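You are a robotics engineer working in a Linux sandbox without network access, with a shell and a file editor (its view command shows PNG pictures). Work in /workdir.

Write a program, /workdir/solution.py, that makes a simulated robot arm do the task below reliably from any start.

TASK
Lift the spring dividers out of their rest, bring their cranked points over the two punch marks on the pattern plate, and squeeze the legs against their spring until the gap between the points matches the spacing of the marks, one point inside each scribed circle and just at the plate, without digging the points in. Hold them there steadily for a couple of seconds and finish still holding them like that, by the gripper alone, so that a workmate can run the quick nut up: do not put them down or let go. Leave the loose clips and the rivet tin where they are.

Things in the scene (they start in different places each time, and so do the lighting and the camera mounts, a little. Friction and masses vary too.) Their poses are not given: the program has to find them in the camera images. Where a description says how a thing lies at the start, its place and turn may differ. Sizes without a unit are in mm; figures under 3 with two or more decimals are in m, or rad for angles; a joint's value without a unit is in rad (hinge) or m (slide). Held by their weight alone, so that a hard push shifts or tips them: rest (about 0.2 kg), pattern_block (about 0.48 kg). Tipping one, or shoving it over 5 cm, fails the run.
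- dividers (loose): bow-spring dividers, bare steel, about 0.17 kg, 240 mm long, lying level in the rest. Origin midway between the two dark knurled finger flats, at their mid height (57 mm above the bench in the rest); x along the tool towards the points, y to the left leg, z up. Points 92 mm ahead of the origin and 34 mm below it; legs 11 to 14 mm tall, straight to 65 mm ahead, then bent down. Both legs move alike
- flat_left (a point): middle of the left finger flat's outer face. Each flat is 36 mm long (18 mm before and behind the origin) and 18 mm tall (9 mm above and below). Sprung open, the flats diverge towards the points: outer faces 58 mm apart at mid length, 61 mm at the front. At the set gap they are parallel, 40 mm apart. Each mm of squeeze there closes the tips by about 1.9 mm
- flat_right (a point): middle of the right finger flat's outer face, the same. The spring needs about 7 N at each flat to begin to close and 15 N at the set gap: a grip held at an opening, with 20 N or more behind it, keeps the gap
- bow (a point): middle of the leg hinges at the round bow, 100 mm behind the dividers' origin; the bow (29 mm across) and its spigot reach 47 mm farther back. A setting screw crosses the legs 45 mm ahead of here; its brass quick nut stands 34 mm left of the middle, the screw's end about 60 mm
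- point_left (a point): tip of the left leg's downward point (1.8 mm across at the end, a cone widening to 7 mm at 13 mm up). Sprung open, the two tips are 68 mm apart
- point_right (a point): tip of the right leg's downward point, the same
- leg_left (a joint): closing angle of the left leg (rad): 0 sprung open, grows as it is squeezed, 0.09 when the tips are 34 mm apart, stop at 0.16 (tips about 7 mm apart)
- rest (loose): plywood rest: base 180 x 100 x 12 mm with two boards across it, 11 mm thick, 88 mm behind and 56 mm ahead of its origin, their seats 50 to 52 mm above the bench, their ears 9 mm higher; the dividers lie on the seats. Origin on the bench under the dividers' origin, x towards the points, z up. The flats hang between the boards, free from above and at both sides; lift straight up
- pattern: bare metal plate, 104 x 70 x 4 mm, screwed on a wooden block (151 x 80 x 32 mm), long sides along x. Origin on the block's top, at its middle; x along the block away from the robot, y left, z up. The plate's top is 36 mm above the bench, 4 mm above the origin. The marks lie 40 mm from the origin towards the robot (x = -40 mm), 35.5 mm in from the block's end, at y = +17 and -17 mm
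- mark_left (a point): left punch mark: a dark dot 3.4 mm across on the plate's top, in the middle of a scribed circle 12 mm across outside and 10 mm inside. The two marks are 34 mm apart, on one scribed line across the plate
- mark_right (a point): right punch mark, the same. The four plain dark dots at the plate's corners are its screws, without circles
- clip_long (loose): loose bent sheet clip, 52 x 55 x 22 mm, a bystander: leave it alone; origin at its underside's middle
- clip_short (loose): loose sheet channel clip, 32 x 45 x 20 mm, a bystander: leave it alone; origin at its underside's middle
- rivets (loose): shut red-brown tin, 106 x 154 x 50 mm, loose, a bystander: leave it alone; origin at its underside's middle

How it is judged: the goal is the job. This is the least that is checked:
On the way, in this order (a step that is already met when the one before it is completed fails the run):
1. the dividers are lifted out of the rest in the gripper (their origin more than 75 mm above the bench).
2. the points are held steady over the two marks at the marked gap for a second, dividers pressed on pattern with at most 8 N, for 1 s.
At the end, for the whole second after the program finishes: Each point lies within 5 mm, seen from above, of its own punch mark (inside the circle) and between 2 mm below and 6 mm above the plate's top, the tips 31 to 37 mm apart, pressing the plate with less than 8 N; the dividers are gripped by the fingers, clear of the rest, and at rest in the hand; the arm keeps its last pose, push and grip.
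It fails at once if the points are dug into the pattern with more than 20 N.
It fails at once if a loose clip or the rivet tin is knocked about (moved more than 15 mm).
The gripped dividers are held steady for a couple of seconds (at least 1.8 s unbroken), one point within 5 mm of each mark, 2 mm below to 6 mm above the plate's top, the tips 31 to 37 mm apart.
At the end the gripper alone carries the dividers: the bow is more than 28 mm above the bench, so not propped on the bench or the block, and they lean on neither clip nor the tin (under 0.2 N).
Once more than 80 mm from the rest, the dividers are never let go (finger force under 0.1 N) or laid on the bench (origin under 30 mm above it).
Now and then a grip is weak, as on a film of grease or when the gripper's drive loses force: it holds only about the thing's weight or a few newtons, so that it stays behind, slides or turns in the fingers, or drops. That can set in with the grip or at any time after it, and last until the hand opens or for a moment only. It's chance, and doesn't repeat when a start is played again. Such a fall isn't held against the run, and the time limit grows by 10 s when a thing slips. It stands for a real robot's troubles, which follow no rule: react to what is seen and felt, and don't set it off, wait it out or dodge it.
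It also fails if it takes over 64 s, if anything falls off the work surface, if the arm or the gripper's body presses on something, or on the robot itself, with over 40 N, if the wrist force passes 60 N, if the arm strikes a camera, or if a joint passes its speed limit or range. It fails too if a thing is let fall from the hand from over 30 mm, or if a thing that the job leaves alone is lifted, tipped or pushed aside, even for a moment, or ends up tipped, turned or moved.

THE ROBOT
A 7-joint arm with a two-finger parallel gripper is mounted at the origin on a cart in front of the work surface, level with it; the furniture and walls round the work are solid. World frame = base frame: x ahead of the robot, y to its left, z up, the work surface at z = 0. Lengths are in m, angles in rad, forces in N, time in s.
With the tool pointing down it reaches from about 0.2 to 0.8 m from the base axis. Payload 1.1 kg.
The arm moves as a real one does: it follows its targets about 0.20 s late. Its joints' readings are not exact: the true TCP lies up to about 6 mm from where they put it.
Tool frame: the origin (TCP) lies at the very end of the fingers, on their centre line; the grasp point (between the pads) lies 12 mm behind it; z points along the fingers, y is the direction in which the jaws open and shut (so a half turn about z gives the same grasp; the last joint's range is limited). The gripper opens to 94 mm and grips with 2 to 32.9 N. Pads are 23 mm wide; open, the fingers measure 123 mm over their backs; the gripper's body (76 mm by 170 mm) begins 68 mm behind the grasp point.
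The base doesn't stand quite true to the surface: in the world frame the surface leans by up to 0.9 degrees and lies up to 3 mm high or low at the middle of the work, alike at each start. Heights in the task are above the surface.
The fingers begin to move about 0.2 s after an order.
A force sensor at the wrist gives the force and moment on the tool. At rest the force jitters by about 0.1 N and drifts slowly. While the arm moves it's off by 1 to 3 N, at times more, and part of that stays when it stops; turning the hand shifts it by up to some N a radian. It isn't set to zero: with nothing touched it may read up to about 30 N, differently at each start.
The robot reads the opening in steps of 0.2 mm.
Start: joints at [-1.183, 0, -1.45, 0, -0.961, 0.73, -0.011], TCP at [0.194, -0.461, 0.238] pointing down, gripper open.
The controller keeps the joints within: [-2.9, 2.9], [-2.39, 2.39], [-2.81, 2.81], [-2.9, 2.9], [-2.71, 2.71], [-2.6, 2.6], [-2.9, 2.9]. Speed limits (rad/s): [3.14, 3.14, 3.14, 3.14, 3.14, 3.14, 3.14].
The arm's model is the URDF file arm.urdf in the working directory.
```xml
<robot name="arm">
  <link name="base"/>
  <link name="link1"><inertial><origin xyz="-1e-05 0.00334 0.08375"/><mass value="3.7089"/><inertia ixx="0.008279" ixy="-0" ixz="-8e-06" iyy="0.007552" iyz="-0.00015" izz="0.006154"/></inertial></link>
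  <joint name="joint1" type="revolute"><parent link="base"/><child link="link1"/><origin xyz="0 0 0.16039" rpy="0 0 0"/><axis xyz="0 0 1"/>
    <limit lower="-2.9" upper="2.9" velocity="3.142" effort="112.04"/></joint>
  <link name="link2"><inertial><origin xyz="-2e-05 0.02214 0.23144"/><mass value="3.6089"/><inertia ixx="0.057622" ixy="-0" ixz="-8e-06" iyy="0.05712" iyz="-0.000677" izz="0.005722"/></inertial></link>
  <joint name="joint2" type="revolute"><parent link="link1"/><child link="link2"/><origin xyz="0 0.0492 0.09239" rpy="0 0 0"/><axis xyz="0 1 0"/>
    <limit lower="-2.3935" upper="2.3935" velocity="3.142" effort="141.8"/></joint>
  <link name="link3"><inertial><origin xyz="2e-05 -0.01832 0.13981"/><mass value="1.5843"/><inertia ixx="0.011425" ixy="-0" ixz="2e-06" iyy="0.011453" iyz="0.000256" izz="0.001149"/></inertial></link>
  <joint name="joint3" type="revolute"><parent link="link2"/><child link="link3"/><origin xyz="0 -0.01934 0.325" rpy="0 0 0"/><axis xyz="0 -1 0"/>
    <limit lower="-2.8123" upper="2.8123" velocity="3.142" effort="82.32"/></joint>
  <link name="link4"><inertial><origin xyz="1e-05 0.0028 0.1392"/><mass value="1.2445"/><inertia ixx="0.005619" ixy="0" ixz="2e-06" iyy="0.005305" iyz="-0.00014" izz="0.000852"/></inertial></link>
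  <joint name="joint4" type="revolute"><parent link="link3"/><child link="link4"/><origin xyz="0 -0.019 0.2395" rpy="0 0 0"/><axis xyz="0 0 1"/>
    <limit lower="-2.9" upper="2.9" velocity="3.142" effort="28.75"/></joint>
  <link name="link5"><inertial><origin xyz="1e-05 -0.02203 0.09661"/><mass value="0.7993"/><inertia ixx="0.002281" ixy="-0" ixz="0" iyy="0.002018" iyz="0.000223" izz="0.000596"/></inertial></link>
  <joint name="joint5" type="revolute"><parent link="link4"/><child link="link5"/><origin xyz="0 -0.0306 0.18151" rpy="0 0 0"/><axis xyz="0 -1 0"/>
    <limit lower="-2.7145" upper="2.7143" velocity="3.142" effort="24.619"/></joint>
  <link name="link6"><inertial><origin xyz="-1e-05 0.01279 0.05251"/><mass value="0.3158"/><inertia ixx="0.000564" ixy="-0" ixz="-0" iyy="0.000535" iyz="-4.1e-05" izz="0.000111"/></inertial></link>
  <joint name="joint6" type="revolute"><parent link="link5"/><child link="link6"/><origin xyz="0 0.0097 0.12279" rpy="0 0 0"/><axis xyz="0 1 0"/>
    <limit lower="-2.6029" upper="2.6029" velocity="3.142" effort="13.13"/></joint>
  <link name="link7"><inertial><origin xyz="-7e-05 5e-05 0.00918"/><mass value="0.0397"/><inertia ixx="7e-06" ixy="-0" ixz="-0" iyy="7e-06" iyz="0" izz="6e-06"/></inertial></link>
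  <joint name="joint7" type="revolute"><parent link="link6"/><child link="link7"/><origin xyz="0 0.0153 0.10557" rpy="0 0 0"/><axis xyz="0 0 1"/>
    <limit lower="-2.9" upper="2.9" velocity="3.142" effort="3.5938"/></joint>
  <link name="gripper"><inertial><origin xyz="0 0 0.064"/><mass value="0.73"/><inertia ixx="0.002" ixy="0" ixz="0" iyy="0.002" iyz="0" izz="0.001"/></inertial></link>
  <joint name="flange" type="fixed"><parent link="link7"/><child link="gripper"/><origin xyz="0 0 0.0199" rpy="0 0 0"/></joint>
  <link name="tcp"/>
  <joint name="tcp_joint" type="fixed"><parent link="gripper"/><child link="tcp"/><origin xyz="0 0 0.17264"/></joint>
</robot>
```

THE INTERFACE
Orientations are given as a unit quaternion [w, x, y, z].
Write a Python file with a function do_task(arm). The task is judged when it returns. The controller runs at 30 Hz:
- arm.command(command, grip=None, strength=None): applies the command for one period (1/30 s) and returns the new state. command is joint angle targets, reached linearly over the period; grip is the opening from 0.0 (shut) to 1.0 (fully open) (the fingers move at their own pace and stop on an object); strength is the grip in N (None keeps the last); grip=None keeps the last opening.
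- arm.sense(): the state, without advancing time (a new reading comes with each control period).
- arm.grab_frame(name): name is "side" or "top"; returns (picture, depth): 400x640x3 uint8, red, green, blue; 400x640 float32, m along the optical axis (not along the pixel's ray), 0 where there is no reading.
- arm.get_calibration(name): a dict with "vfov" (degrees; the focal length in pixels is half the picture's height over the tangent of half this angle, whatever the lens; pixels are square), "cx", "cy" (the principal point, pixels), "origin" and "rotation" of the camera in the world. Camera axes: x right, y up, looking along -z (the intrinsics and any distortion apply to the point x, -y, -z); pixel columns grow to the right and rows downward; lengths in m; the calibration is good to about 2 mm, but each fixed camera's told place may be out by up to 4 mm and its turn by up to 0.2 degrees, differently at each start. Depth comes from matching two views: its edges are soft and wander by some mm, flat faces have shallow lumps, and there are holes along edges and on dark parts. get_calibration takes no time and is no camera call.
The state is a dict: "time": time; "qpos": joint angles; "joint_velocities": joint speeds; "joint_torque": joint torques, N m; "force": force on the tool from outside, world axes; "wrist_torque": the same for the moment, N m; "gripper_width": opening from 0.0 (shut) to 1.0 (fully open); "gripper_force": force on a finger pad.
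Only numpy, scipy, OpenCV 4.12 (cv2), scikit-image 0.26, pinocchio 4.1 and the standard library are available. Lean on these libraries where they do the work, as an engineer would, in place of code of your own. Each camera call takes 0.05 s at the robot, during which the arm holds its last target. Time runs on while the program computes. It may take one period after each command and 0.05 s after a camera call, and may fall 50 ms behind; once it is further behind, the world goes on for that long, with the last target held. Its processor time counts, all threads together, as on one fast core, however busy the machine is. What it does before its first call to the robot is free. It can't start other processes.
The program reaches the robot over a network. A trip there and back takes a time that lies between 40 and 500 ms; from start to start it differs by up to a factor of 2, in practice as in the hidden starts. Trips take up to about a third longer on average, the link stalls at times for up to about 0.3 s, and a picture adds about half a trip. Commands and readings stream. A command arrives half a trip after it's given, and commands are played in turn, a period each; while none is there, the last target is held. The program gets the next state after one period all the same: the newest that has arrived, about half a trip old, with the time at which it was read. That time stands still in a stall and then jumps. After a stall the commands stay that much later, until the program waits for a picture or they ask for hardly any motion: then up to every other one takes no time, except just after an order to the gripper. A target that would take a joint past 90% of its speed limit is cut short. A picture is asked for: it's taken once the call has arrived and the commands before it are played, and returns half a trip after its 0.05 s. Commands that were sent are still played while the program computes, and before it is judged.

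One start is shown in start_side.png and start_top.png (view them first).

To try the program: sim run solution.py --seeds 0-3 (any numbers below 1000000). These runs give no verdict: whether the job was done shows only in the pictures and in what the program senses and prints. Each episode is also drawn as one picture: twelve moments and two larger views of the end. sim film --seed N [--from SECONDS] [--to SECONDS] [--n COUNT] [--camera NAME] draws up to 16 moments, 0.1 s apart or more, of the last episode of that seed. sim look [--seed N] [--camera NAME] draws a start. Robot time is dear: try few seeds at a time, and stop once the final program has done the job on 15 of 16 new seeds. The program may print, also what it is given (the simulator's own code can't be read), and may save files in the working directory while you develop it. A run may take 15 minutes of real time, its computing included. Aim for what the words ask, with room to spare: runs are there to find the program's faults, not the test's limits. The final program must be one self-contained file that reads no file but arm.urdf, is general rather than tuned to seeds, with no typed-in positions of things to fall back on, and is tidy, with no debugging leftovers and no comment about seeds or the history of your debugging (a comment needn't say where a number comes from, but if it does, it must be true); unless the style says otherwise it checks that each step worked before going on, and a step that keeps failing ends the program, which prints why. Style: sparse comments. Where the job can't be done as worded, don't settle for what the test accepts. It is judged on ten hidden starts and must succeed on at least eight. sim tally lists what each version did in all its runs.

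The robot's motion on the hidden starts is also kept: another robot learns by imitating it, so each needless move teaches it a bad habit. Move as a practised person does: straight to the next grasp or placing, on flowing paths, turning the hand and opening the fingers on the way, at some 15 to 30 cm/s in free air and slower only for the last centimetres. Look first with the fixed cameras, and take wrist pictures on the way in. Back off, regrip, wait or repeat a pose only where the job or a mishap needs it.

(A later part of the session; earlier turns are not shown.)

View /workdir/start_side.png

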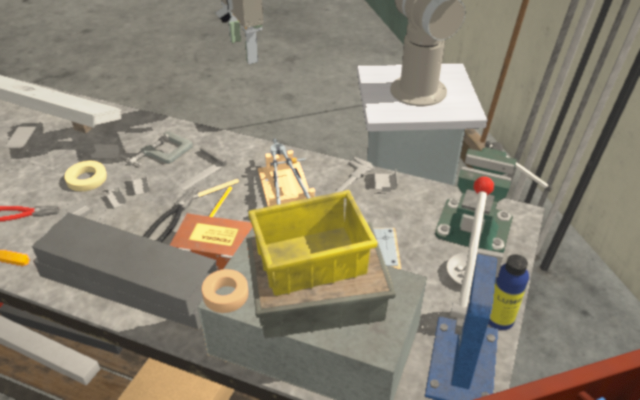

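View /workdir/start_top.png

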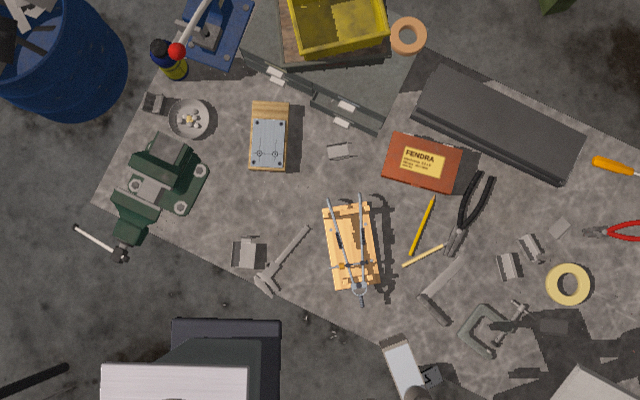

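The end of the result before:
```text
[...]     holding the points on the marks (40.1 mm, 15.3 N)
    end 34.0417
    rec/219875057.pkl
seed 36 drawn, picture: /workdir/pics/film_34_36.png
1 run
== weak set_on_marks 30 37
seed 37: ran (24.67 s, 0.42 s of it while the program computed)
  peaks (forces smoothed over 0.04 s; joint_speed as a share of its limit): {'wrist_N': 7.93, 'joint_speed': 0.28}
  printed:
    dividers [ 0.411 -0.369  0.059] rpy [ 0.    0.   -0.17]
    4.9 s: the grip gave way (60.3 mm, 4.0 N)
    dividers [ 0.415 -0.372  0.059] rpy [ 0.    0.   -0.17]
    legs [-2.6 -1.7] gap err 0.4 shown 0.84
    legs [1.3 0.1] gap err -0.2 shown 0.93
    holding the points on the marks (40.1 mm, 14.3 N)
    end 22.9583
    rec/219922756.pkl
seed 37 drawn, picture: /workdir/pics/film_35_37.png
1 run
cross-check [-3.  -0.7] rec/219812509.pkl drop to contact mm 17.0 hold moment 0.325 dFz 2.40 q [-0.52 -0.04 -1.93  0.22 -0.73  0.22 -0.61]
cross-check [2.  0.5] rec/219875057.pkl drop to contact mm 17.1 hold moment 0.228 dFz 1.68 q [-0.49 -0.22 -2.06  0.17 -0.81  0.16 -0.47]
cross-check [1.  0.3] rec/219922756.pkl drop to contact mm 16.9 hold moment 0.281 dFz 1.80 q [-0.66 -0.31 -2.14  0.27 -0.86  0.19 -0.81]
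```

```bash
cd /workdir; cat solution.py | sed -n 1,330p
```

```bash
cd /workdir; cat solution.py | sed -n '331,$p'; awk 'length>120{print FILENAME": "FNR}' solution.py
```

View /workdir/pics/t.png

```text
"""Take the spring dividers from their rest and hold them, squeezed, on the two punch marks.

The hand leans back as it grips, so that the top camera keeps the legs in view. Steel hardly shows
against the plate, so the legs are measured by colour where they cross the block's wooden rim.
The wrist moment tells when the points meet the plate.
"""
from collections import deque
from itertools import chain, product

import cv2
import numpy as np
import pinocchio as pin
from scipy import fft, ndimage, optimize, special
from scipy.spatial.distance import cdist
from scipy.spatial.transform import Rotation

cv2.setNumThreads(1)

MM = 1e-3
DT = 1 / 30
UP = np.array([0.0, 0.0, 1.0])

STROKE = 94 * MM
OPEN_WIDTH = 84 * MM
SET_WIDTH = 39.8 * MM
STRENGTH = 32.0
PAD_DEPTH = 13 * MM
LEAN = np.radians(28)
NOSE_DOWN = np.radians(7)  # keeps the bow above the rest, should that stand close to the plate

PLATE_TOP = 36 * MM
SEATED = 57 * MM
TIPS = np.array([92, 0, -34]) * MM
SPRUNG = 0.09
RIM = -32 * MM  # middle of the bare wood on the near side of the plate, from the marks

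TOP_SPEED = 0.3
CARRY_HEIGHT = 0.16
RETURN_HEIGHT = 0.24
LOOK_HEIGHT = 14 * MM
TOUCH_FROM = 4.5 * MM
TOUCH_REACH = 20 * MM
TOUCH_SPEED = 4.5 * MM
TOUCH_MOMENT = 0.05
HOLD_TIME = 2.4
ATTEMPTS = 4


class Failure(Exception):
    """The job cannot go on."""


class Slip(Exception):
    """The dividers have to be gripped anew."""


# ---------------------------------------------------------------- geometry

def turn(axis, angle):
    return Rotation.from_euler(axis, angle).as_matrix()


def transform(pose, points):
    return points @ pose.rotation.T + pose.translation


def shifted(pose, offset):
    return pin.SE3(pose.rotation, pose.translation + offset)


def heading(pose):
    return np.arctan2(pose.rotation[1, 0], pose.rotation[0, 0])


def on_slope(position, yaw, slope):
    normal = np.array([-slope[0], -slope[1], 1.0])
    along = np.array([np.cos(yaw), np.sin(yaw), slope[0] * np.cos(yaw) + slope[1] * np.sin(yaw)])
    axes = np.c_[along, np.cross(normal, along), normal]
    return pin.SE3(axes / np.linalg.norm(axes, axis=0), np.array(position, float))


def hand_on_flats(lean):
    """Tool pose in the dividers' frame."""
    rotation = turn("y", np.pi - lean)
    return pin.SE3(rotation, rotation[:, 2] * PAD_DEPTH)


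def leg_points(x, out, z, opening):
    """Points on both legs, given in mm at the set gap: along, outward of the leg's middle, up."""
    x, out, z = (np.ravel(a) for a in np.broadcast_arrays(x, out, z))
    from_hinge = np.c_[x + 100, (x + 100) * 6 / 192 + out, z]
    left = from_hinge @ turn("z", opening).T + [-99, 11, 0] if opening else from_hinge + [-100, 11, 0]
    return np.vstack([left, left * [1, -1, 1]]) * MM


def leg_axes():
    """Middle lines of the squeezed legs' front parts, as far as the points' cones."""
    x = np.arange(30, 92.1, 1.0)
    return leg_points(x, 0, np.interp(x, [65, 78, 87, 92], [0, -4, -12, -21]), 0)


# ---------------------------------------------------------------- vision

class Camera:
    def __init__(self, calibration):
        self.rotation = Rotation.from_quat(np.roll(calibration["rotation"], -1)).as_matrix() * [1, -1, -1]
        self.origin = np.array(calibration["origin"], float)
        self.focal = 200 / np.tan(np.radians(calibration["vfov"]) / 2)
        self.centre = np.array([calibration["cx"], calibration["cy"]])
        v, u = np.mgrid[:400, :640]
        across = (np.dstack([u, v]) - self.centre) / self.focal
        self.rays = np.dstack([across, np.ones(u.shape)]) @ self.rotation.T

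    def cloud(self, depth):
        return self.origin + self.rays * depth[..., None]

    def at_height(self, z):
        return self.cloud((z - self.origin[2]) / self.rays[..., 2])

    def pixels(self, points):
        local = (points - self.origin) @ self.rotation
        return local[..., :2] / local[..., 2:] * self.focal + self.centre

    def sample(self, image, points):
        pixels = self.pixels(points).astype("f4")
        values = cv2.remap(image, pixels.reshape(-1, points.shape[-2], 2), None, cv2.INTER_LINEAR,
                           borderMode=cv2.BORDER_REPLICATE)
        return values.reshape(points.shape[:-1] + image.shape[2:])


def blur(image, sigma):
    return cv2.GaussianBlur(image, (0, 0), sigma)


def disc(size):
    return cv2.getStructuringElement(cv2.MORPH_ELLIPSE, (size, size))


def blueness(colours):
    return np.log((colours[..., 2] + 4.0) / (colours[..., 0] + 4.0))


def climb(score, start, steps):
    """Local maximum of score near start, and its value."""
    n = len(start)
    best = optimize.minimize(
        lambda u: -score(start + u * steps), np.zeros(n), method="Nelder-Mead",
        options={"initial_simplex": np.vstack([np.zeros(n), np.eye(n)]), "xatol": 0.04, "fatol": np.inf})
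    return start + best.x * steps, -best.fun


def plate_model():
    """Points on the plate, from midway between the marks, and their shade."""
    x, y = np.mgrid[-26:73, -32:33].astype(float)
    from_mark = np.hypot(x, abs(y) - 17)
    screws = (np.hypot(x - 66.3, abs(y) - 26) < 3.6) | (np.hypot(x + 19.5, abs(y) - 28) < 3.6)
    dark = screws | (from_mark < 1.7) | (abs(from_mark - 5.5) < 0.5)
    shade = -ndimage.gaussian_filter(dark.astype(float), 1.1)
    return np.dstack([x, y, 0 * x])[::2, ::2].reshape(-1, 3) * MM, shade[::2, ::2].ravel()


def dividers_model():
    """Points on the sprung dividers, with weights for 'thin and bright', 'thin and dark' and 'raised'."""
    shank = np.r_[-88:-62:3, -45:66:3]
    ring = np.exp(1j * np.arange(8) * np.pi / 4)
    parts = [
        (shank, 0, 6, (1, 0, 0.5)),
        (shank, [[-5], [5]], 6, (-0.5, 0, 0)),
        (shank, [[-14], [14]], 6, (0, 0, -0.25)),
        (np.r_[-16:17:2], 3.5, 9, (0, 1, 0)),
        ([-23, -21, 21, 23], 4, 9, (0, -1, 0)),
        (-100 + 4.5 * ring.real, 4.5 * ring.imag, 7, (0.5, -0.5, 0)),
        (-55 + 3 * ring.real, 3 * ring.imag, 8, (-1, 1, 0)),
        (-100 + 2.5 * ring.real[::2], -11 + 2.5 * ring.imag[::2], 7, (-1, 1, 0)),
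    ]
    points = [leg_points(x, out, z, SPRUNG) for x, out, z, _ in parts]
    weights = np.vstack([np.tile(part[3], (len(p), 1)) for part, p in zip(parts, points)])
    return np.vstack(points), weights / np.maximum(weights, 0).sum()


def underside():
    """Points on which the sprung dividers can come to lie."""
    legs = np.vstack([leg_points(np.r_[-104:66:4], 0, -6, SPRUNG), leg_points([-18, 0, 18], 4, -9, SPRUNG),
                      leg_points(92, 0, -34, SPRUNG)])
    return np.vstack([legs, np.array([[-120, 0, -5], [-145, 0, -4], [-54, 32, -6], [-54, 56, -2]]) * MM])


class Scene:
    """What the top camera knows of the bench, the plate and the dividers."""

    CELL = 2.5 * MM
    CORNER = np.array([0.10, -0.75])
    SHAPE = (300, 360)
    YAWS = np.radians(np.arange(-180, 180, 4))
    PLATE_POINTS, PLATE_SHADE = plate_model()
    POINTS, WEIGHTS = dividers_model()
    UNDERSIDE = underside()
    LEGS = leg_axes()
    NUT = np.array([-54, 29, 0]) * MM

    def __init__(self):
        self.kernels = []
        for yaw in self.YAWS:
            cells = np.round(-(self.POINTS @ turn("z", yaw).T)[:, :2] / self.CELL).astype(int)
            kernel = np.zeros(self.SHAPE + (3,), "f4")
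            np.add.at(kernel, tuple(cells.T), self.WEIGHTS)
            self.kernels.append(fft.rfft2(kernel.transpose(2, 0, 1)))

    def survey(self, calibration, picture, depth):
        self.camera = Camera(calibration)
        self.fit_bench(depth)
        self.heights = self.height_map(depth)
        self.plate = self.find_plate(picture, self.heights)
        if self.plate is None:
            raise Failure("the pattern plate is not in view")
        self.note_rim(picture)
        self.rest = self.find_dividers(picture, self.heights, lambda v: self.on_bench(v, SEATED))
        self.first_seat = self.rest
        return self.rest

    def resurvey(self, picture, depth):
        """The dividers' pose after a mishap, wherever they lie."""
        heights = self.height_map(depth)
        plate = self.find_plate(picture, heights)
        if plate is not None and np.linalg.norm(plate.translation - self.plate.translation) > 1.5 * MM:
            self.plate = plate
            self.note_rim(picture)
        self.rest = self.find_rest(picture)
        lying = self.find_dividers(picture, heights, self.settle)
        nut, opposite = blueness(self.camera.sample(picture, transform(lying, self.NUT * [[1, 1, 1], [1, -1, 1]])))
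        if opposite < nut - 0.4:
            raise Failure("the dividers lie on their back")
        return lying

    def fit_bench(self, depth):
        points = self.camera.cloud(depth)[depth > 0][::5]
        points = points[(abs(points[:, 2]) < 0.025) & (points[:, 0] > 0.25) & (np.hypot(*points[:, :2].T) < 0.9)]
        design = np.c_[points[:, :2], np.ones(len(points))]
        inliers = np.ones(len(points), bool)
        for tolerance in (0.01, 0.007, 0.005, 0.005, 0.005):
            self.bench = np.linalg.lstsq(design[inliers], points[inliers, 2], rcond=None)[0]
            inliers = abs(design @ self.bench - points[:, 2]) < tolerance

    def bench_z(self, points):
        return points[..., :2] @ self.bench[:2] + self.bench[2]

    def on_bench(self, xy_yaw, height):
        x, y, yaw = xy_yaw
        return on_slope([x, y, self.bench_z(np.array([x, y])) + height], yaw, self.bench)

    def height_map(self, depth):
        points = self.camera.cloud(depth)
        valid = (depth > 0).astype("f4")
        heights = (points[..., 2] - self.bench_z(points)).astype("f4") * valid
        return blur(heights, 1.2) / (blur(valid, 1.2) + 1e-6)

    def find_plate(self, picture, heights):
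        grey = picture.astype("f4").mean(2)
        level = ((heights > PLATE_TOP - 0.016) & (heights < PLATE_TOP + 0.010)).astype("u1")
        count, labels, stats, _ = cv2.connectedComponentsWithStats(cv2.morphologyEx(level, cv2.MORPH_OPEN, disc(13)))
        places = self.camera.at_height(PLATE_TOP)[..., :2].astype("f4")
        images = blur(grey, 2), grey

        def match(image, v):
            seen = self.camera.sample(image, transform(self.on_bench(v, PLATE_TOP), self.PLATE_POINTS))
            return np.nan_to_num(np.corrcoef(seen, self.PLATE_SHADE)[0, 1])

        best, best_score = None, 0.65
        for label in range(1, count):
            if not 1500 < stats[label, cv2.CC_STAT_AREA] < 4500:
                continue
            (x, y), size, angle = cv2.minAreaRect(places[labels == label])
            axis = np.radians(angle + 90 * (size[0] < size[1]))
            yaw = np.arctan(np.tan(axis))
            v = np.array([x - 0.04 * np.cos(yaw), y - 0.04 * np.sin(yaw), yaw])
            starts = [v + [0, 0, a] + b * np.array([np.cos(yaw), np.sin(yaw), 0])
                      for a in (-0.1, 0, 0.1) for b in (-0.008, 0, 0.008)]
            v = max(starts, key=lambda s: match(images[0], s))
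            for image in images:
                v, score = climb(lambda u: match(image, u), v, [0.003, 0.003, 0.04])
            if score > best_score:
                best, best_score = v, score
        return None if best is None else self.on_bench(best, PLATE_TOP)

    def find_rest(self, picture):
        """The seated dividers' pose, from the outline of the rest's base near its last place."""
        sides = np.linspace(-1, 1, 15)
        outline = np.vstack([np.c_[sides, 0 * sides + s] for s in (-1, 1)])
        outline = np.vstack([outline, outline[:, ::-1]])
        inside, outside = (np.c_[outline * [90 + m, 50 + m] - [16, 0], np.zeros(60)] * MM for m in (-4, 4))
        wood = np.clip(-blueness(picture), 0.3, 0.6).astype("f4")

        def match(image, v):
            base = self.on_bench(v, 12 * MM)
            return np.sum(self.camera.sample(image, transform(base, inside))
                          - self.camera.sample(image, transform(base, outside)))

        last, soft = np.r_[self.rest.translation[:2], heading(self.rest)], blur(wood, 4)
        v = max((last + np.array(step) * [0.02, 0.02, 0.2] for step in product((-1, 0, 1), repeat=3)),
                key=lambda u: match(soft, u))
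        for image in (soft, blur(wood, 1)):
            v, _ = climb(lambda u: match(image, u), v, [0.005, 0.005, 0.08])
        return self.on_bench(v, SEATED)

    def find_dividers(self, picture, heights, pose_of):
        colour = np.log(picture.astype("f4") + 8)
        features = np.clip(np.dstack([
            cv2.morphologyEx(colour[..., 2], cv2.MORPH_TOPHAT, disc(9)) / 0.35,
            cv2.morphologyEx(colour[..., 0], cv2.MORPH_BLACKHAT, disc(9)) / 0.8,
            cv2.morphologyEx(heights, cv2.MORPH_TOPHAT, disc(15)) / 0.012]), 0, 1)
        cells = np.moveaxis(np.indices(self.SHAPE), 0, -1) * self.CELL + self.CORNER
        plan = self.camera.sample(blur(features, 0.7), np.dstack([cells, self.bench_z(cells) + 0.045]))
        spectrum = fft.rfft2(plan.transpose(2, 0, 1))
        peaks = []
        for yaw, kernel in zip(self.YAWS, self.kernels):
            response = fft.irfft2((spectrum * kernel).sum(0), self.SHAPE)
            cell = np.unravel_index(response.argmax(), self.SHAPE)
            peaks.append((response[cell], *cells[cell], yaw))
        v = np.array(max(peaks)[1:])
        for sigma in (1.0, 0.5):
            image, pose = blur(features, sigma), pose_of(v)
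            body = self.POINTS @ (turn("z", -v[2]) @ pose.rotation).T

            def match(u):
                points = body @ turn("z", u[2]).T + [u[0], u[1], pose.translation[2]]
                return (self.camera.sample(image, points) * self.WEIGHTS).sum()

            v, score = climb(match, v, [0.002, 0.002, 0.02])
        if score < 0.25:
            raise Failure("the dividers are not in view")
```

```text
        return pose_of(v)

    def ground(self, points):
        """Height of whatever stands under the points, the dividers left out."""
        level = np.c_[points[:, :2], self.bench_z(points) + 0.03]
        height = self.camera.sample(self.heights, level)
        height[height < 0.008] = 0
        x, y, _ = transform(self.first_seat.inverse(), level).T / MM
        height[(abs(x + 25) < 135) & (abs(y) < 65)] = 0
        x, y, _ = transform(self.plate.inverse(), level).T / MM
        height[(abs(x - 40) < 90) & (abs(y) < 55)] = 0
        height[(abs(x - 40) < 75.5) & (abs(y) < 40)] = PLATE_TOP - 4 * MM
        height[(abs(x - 23) < 52) & (abs(y) < 35)] = PLATE_TOP
        x, y, _ = transform(self.rest.inverse(), level).T / MM
        height[(abs(x + 16) < 90) & (abs(y) < 50)] = 12 * MM
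        for board, seat, end in ((-88, 22, 33), (56, 40, 50)):
            on_board = (abs(x - board) < 5.5) & (abs(y) < end)
            height[on_board] = np.where(abs(y[on_board]) < seat, 51, 60) * MM
        return self.bench_z(points) + height

    def settle(self, xy_yaw):
        """The lowest pose in which the dividers can lie at this place and heading."""
        x, y, yaw = xy_yaw
        pose = self.on_bench(xy_yaw, 0)
        for _ in range(2):
            offsets = self.UNDERSIDE @ pose.rotation.T
            needed = self.ground(offsets + pose.translation) - self.UNDERSIDE[:, 2]
            heights = np.c_[np.ones(len(offsets)), offsets[:, :2]]
            balance = np.r_[1, -8 * MM * pose.rotation[:2, 0]]
            z, *slope = optimize.linprog(balance, A_ub=-heights, b_ub=-needed,
                                         bounds=[(None, None), (-0.6, 0.6), (-0.6, 0.6)]).x
            pose = on_slope([x, y, z], yaw, slope)
        return pose

    def note_rim(self, picture):
        """Keeps the pixels of the bare rim, their colours, and the colour of steel in this light."""
        places = transform(self.plate.inverse(), self.camera.at_height(self.plate.translation[2] - 4 * MM))
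        self.rim = (abs(places[..., 0] - RIM) < 6 * MM) & (abs(places[..., 1]) < 38 * MM)
        self.rim_pixels = np.argwhere(self.rim)[:, ::-1]
        self.rim_colours = picture[self.rim].astype(float)
        self.steel = 0.8 * np.median(self.camera.sample(picture, transform(self.plate, self.PLATE_POINTS)), axis=0)

    def short_of_marks(self, pose):
        """How far to draw the dividers back from this pose for the legs' ends to show on the rim."""
        end = transform(self.plate.inverse(), transform(pose, self.LEGS[-1]))
        eye = transform(self.plate.inverse(), self.camera.origin)
        seen = end + (end - eye) * (end[2] + 4 * MM) / (eye[2] - end[2])
        return seen[0] + 2 * MM - RIM

    def measure_legs(self, picture, expected):
        """The legs' offset (along, across) from their expected pose, the error of their gap, and how
        well they show (0 to 1). An offset along them is found only while their ends are on the rim."""
        seen = blueness(picture[self.rim].astype(float))
        legs = transform(expected, self.LEGS)
        along, across = self.plate.rotation.T[:2]
        outward = np.sign(self.LEGS[:, 1:2]) * across
        radius = 3.4 * MM * self.camera.focal / (self.camera.origin[2] - legs[:, 2].mean())

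        def fit(v):
            pixels = self.camera.pixels(legs + v[0] * along + v[1] * across + v[2] / 2 * outward)
            cover = special.ndtr((radius - cdist(self.rim_pixels, pixels).min(1)) / 0.6)[:, None]
            misfit = blueness(self.rim_colours * (1 - cover) + self.steel * cover) - seen
            return -np.sum(misfit ** 2) - 1e-3 * np.sum((v / MM) ** 2 * [1, 0.1, 3])

        grid = [np.array([x, y, 0]) * MM for x in (-6, -3, -1, 1, 4) for y in np.arange(-15, 15.1, 1.5)]
        v, score = climb(fit, max(grid, key=fit), [MM, MM, MM])
        bare = np.sum((blueness(self.rim_colours) - seen) ** 2)
        return v[:2], v[2], 1 + score / (bare + 0.2)


# ---------------------------------------------------------------- motion

def ease(u):
    u = np.clip(u, 0, 1)
    return u ** 3 * (10 - 15 * u + 6 * u * u)


def path(start, goal, rise=0.0, fall=0.0, slant=UP, shortest=0.5):
    """Poses, one a period, on a smooth arc that leaves upward by rise and comes down the slant by fall."""
    a, b = start.translation, goal.translation
    control = np.array([a, a + UP * rise * 0.6, a + UP * rise, b + slant * fall, b + slant * fall * 0.6, b])
    u = np.linspace(0, 1, 200)[:, None]
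    curve = ([1, 5, 10, 10, 5, 1] * u ** np.arange(6) * (1 - u) ** np.arange(5, -1, -1)) @ control
    length = np.r_[0, np.cumsum(np.linalg.norm(np.diff(curve, axis=0), axis=1))]
    twist = pin.log3(start.rotation.T @ goal.rotation)
    first, last = (0.25 if rise else 0), (0.85 if fall else 1)
    turning = 1.4 * np.linalg.norm(twist) / (last - first)
    steps = int(max(shortest, 1.875 * length[-1] / TOP_SPEED, turning) / DT)
    for t in np.arange(1, steps + 1) / steps:
        position = np.array([np.interp(ease(t) * length[-1], length, c) for c in curve.T])
        turned = np.clip((t - first) / (last - first), 0, 1)
        yield pin.SE3(start.rotation @ pin.exp3(twist * turned ** 2 * (3 - 2 * turned)), position)


class Robot:
    def __init__(self, arm):
        self.model = pin.buildModelFromUrdf("arm.urdf")
        self.data = self.model.createData()
        self.tcp = self.model.getFrameId("tcp")
        self.arm = arm
        self.state = arm.sense()
        self.joints = np.array(self.state["qpos"], float)
        self.target = self.home = self.forward(self.joints)
        self.stride = np.zeros(3)
        self.moments = deque(maxlen=60)
        self.forces = deque(maxlen=60)

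    def forward(self, joints):
        pin.framesForwardKinematics(self.model, self.data, np.asarray(joints, float))
        return self.data.oMf[self.tcp].copy()

    def inverse(self, pose):
        joints = self.joints.copy()
        for _ in range(20):
            error = pin.log6(self.forward(joints).actInv(pose)).vector
            if np.linalg.norm(error) < 1e-6:
                break
            jacobian = pin.computeFrameJacobian(self.model, self.data, joints, self.tcp, pin.LOCAL)
            joints += jacobian.T @ np.linalg.solve(jacobian @ jacobian.T + 1e-6 * np.eye(6), error)
        if (np.linalg.norm(error) > 1e-3 or np.any(abs(joints) > self.model.upperPositionLimit - 0.03)
                or np.any(abs(joints - self.joints) > 2.5 * DT)):
            raise Failure("the hand cannot reach the pose it needs")
        return joints

    def step(self, pose=None, width=None):
        self.stride = np.zeros(3)
        if pose is not None:
            self.stride = pose.translation - self.target.translation
            self.joints, self.target = self.inverse(pose), pose
        self.state = self.arm.command(self.joints, grip=None if width is None else width / STROKE, strength=STRENGTH)
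        self.moments.append(-self.pose.rotation[:, 1] @ self.state["wrist_torque"])
        self.forces.append(self.state["force"][2])

    def brake(self):
        stride = self.stride
        for share in np.linspace(1, 0, 7)[1:-1]:
            self.step(shifted(self.target, stride * share))

    def ease_off(self):
        """Withdraws the target to just above where the hand was stopped."""
        for pose in path(self.target, shifted(self.pose, UP * 2 * MM), shortest=0.2):
            self.step(pose)

    def arriving(self, tolerance=0.6 * MM):
        """Keeps the target until the readings show the arm there."""
        for _ in range(45):
            if np.linalg.norm(self.pose.translation - self.target.translation) < tolerance:
                return
            yield None

    @property
    def pose(self):
        return self.forward(self.state["qpos"])

    @property
    def width(self):
        return self.state["gripper_width"] * STROKE

    def moment(self, samples):
        """Moment about the jaws' axis; it grows as the points are pushed up."""
        return np.median(list(self.moments)[-samples:])

    def lift_force(self, samples):
        return np.median(list(self.forces)[-samples:])


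# ---------------------------------------------------------------- the job

class Job:
    def __init__(self, arm):
        self.scene = Scene()
        self.robot = Robot(arm)
        self.arm = arm
        self.grasp = hand_on_flats(LEAN)
        self.lifted = False
        self.doubts = 0

    def run(self):
        lying = self.scene.survey(self.arm.get_calibration("top"), *self.arm.grab_frame("top"))
        for attempt in range(1, ATTEMPTS + 1):
            try:
                if not self.lifted:
                    self.pick(lying)
                self.set_on_marks()
                return
            except Slip as slip:
                print(f"{self.robot.state['time']:.1f} s: {slip}")
                self.robot.brake()
                if attempt == ATTEMPTS:
                    raise Failure(f"no sound grip in {ATTEMPTS} tries") from slip
                if self.lifted:
                    self.put_back(unless_firm=self.doubts > 0)
                if not self.lifted:
                    lying = self.let_go_and_look()

    def gripping(self):
        return self.robot.state["gripper_force"] > 8 and abs(self.robot.width - SET_WIDTH) < 1.3 * MM

    def grip_report(self):
        return f"{self.robot.width / MM:.1f} mm, {self.robot.state['gripper_force']:.1f} N"

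    def step_holding(self, pose=None):
        self.robot.step(pose)
        self.doubts = 0 if self.gripping() else self.doubts + 1
        if self.doubts > 3:
            raise Slip(f"the grip gave way ({self.grip_report()})")

    def move_holding(self, goal, **shape):
        for pose in chain(path(self.robot.target, goal, **shape), self.robot.arriving()):
            self.step_holding(pose)

    def pick(self, lying):
        robot = self.robot
        for pose in chain(path(robot.target, lying * self.grasp, fall=0.13), robot.arriving(2 * MM)):
            robot.step(pose, OPEN_WIDTH)
            if robot.lift_force(3) - robot.lift_force(30) > 10:
                robot.ease_off()
                break
        for width in np.linspace(OPEN_WIDTH, SET_WIDTH, 16):
            robot.step(width=width)
        for _ in range(45):
            robot.step()
            if self.gripping():
                self.lifted, self.doubts = True, 0
                return
        raise Slip(f"the legs did not close ({self.grip_report()})")

    def set_on_marks(self):
        plate = self.scene.plate
        rotation = plate.rotation @ turn("y", NOSE_DOWN)
        on_marks = pin.SE3(rotation, plate.translation - rotation @ TIPS)
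        raised = shifted(on_marks, UP * LOOK_HEIGHT)
        advance = plate.rotation[:, 0] * self.scene.short_of_marks(raised)
        at_rim = shifted(raised, -advance)
        self.move_holding(at_rim * self.grasp, **self.arc_to(at_rim, CARRY_HEIGHT))
        for _ in range(3):
            miss = self.sight(at_rim)
            looked_from = self.robot.target
            free = self.robot.moment(6)
            above = shifted(looked_from, advance - miss - UP * (LOOK_HEIGHT - TOUCH_FROM))
            if self.touch(above, free) and self.seen_on(on_marks) and self.hold(free):
                print(f"holding the points on the marks ({self.grip_report()})")
                return
            self.move_holding(looked_from, rise=0.02, shortest=1.0)
        raise Slip("the points will not stay on the marks")

    def arc_to(self, goal, height):
        """Rise and fall of an arc that takes the dividers to the goal; flatter for a very short way."""
        here, there = (self.robot.target * self.grasp.inverse()).translation, goal.translation
        share = min(1.0, np.linalg.norm((there - here)[:2]) / 0.04)
        rise, fall = (max(self.scene.bench_z(p) + height - p[2], 0.0) * share for p in (here, there))
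        return {"rise": rise, "fall": fall}

    def sight(self, at_rim):
        """How far the points are from where they should be; steps on if their ends miss the rim."""
        for _ in range(5):
            offset, _, shown = self.scene.measure_legs(self.arm.grab_frame("top")[0], at_rim)
            if shown < 0.4:
                offset = np.array([-5 * MM, 0])
            miss = self.scene.plate.rotation[:, :2] @ np.clip(offset, [-0.006, -0.02], [0.006, 0.02])
            if abs(offset[0]) < 3.6 * MM:
                return miss
            self.move_holding(shifted(self.robot.target, -miss))
        raise Slip("the legs are not where the hand should hold them")

    def touch(self, above, free):
        """Glides to the given pose and sinks on until the points are felt. False if they met the plate
        so early that the dividers have turned in the fingers."""
        robot, start = self.robot, self.robot.target
        glide, sink = 1.0, TOUCH_SPEED * UP
        way = above.translation - start.translation + sink * glide
        for t in np.arange(DT, glide, DT):
            self.step_holding(shifted(start, way * ease(t / glide) - sink * t))
        unloaded, early = robot.lift_force(9), False
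        for t in np.arange(0, TOUCH_REACH / TOUCH_SPEED, DT):
            self.step_holding(shifted(above, -sink * t))
            load = robot.moment(5) - free
            if load < -5 * TOUCH_MOMENT or robot.lift_force(7) - unloaded > 5:
                raise Slip("the dividers or the hand ran against something")
            early |= t < 0.5 and load > 2 * TOUCH_MOMENT
            if load > TOUCH_MOMENT and t * TOUCH_SPEED >= TOUCH_FROM:
                for _ in range(15):
                    self.step_holding()
                return not early
        raise Slip("the points were not felt on the plate")

    def seen_on(self, on_marks):
        offset, gap_error, shown = self.scene.measure_legs(self.arm.grab_frame("top")[0], on_marks)
        return shown > 0.4 and abs(offset[1]) < 3 * MM and abs(gap_error) < 2.5 * MM

    def hold(self, free):
        """Whether the points stay on the plate for the whole hold."""
        for _ in range(int(HOLD_TIME / DT)):
            self.step_holding()
            if self.robot.moment(7) - free < TOUCH_MOMENT / 2:
                return False
        return True

    def put_back(self, unless_firm):
        """Returns the dividers to the rest. Ends early if they are gone or a weak grip is firm again."""
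        robot = self.robot
        over_seat = shifted(self.scene.rest, UP * 20 * MM)
        arc = self.arc_to(over_seat, RETURN_HEIGHT)
        # In a weak grip the bow hangs down; coming in from behind, it rides up over the rear board.
        slant = UP - 0.7 * over_seat.rotation[:, 0]
        firm = 0
        for pose in chain(path(robot.target, over_seat * self.grasp, slant=slant, **arc), robot.arriving(2 * MM)):
            firm = firm + 1 if self.gripping() else 0
            empty = robot.state["gripper_force"] < 0.3
            if empty or (unless_firm and firm > 3):
                robot.brake()
                self.lifted, self.doubts = not empty, 0
                return
            robot.step(pose)
        unloaded = robot.lift_force(5)
        for pose in chain(path(robot.target, self.scene.rest * self.grasp, shortest=1.2), robot.arriving(2 * MM)):
            robot.step(pose)
            if robot.lift_force(3) - unloaded > 6:
                robot.ease_off()
                break
        self.lifted = False

    def let_go_and_look(self):
        robot = self.robot
        for width in np.linspace(robot.width, OPEN_WIDTH, 12):
            robot.step(width=width)
        for _ in range(30):
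            if robot.width > OPEN_WIDTH - 15 * MM:
                break
            robot.step()
        for pose in path(robot.target, robot.home, rise=0.12):
            robot.step(pose)
        return self.scene.resurvey(*self.arm.grab_frame("top"))


def do_task(arm):
    try:
        Job(arm).run()
    except Failure as failure:
        print(f"stopped: {failure}")
```

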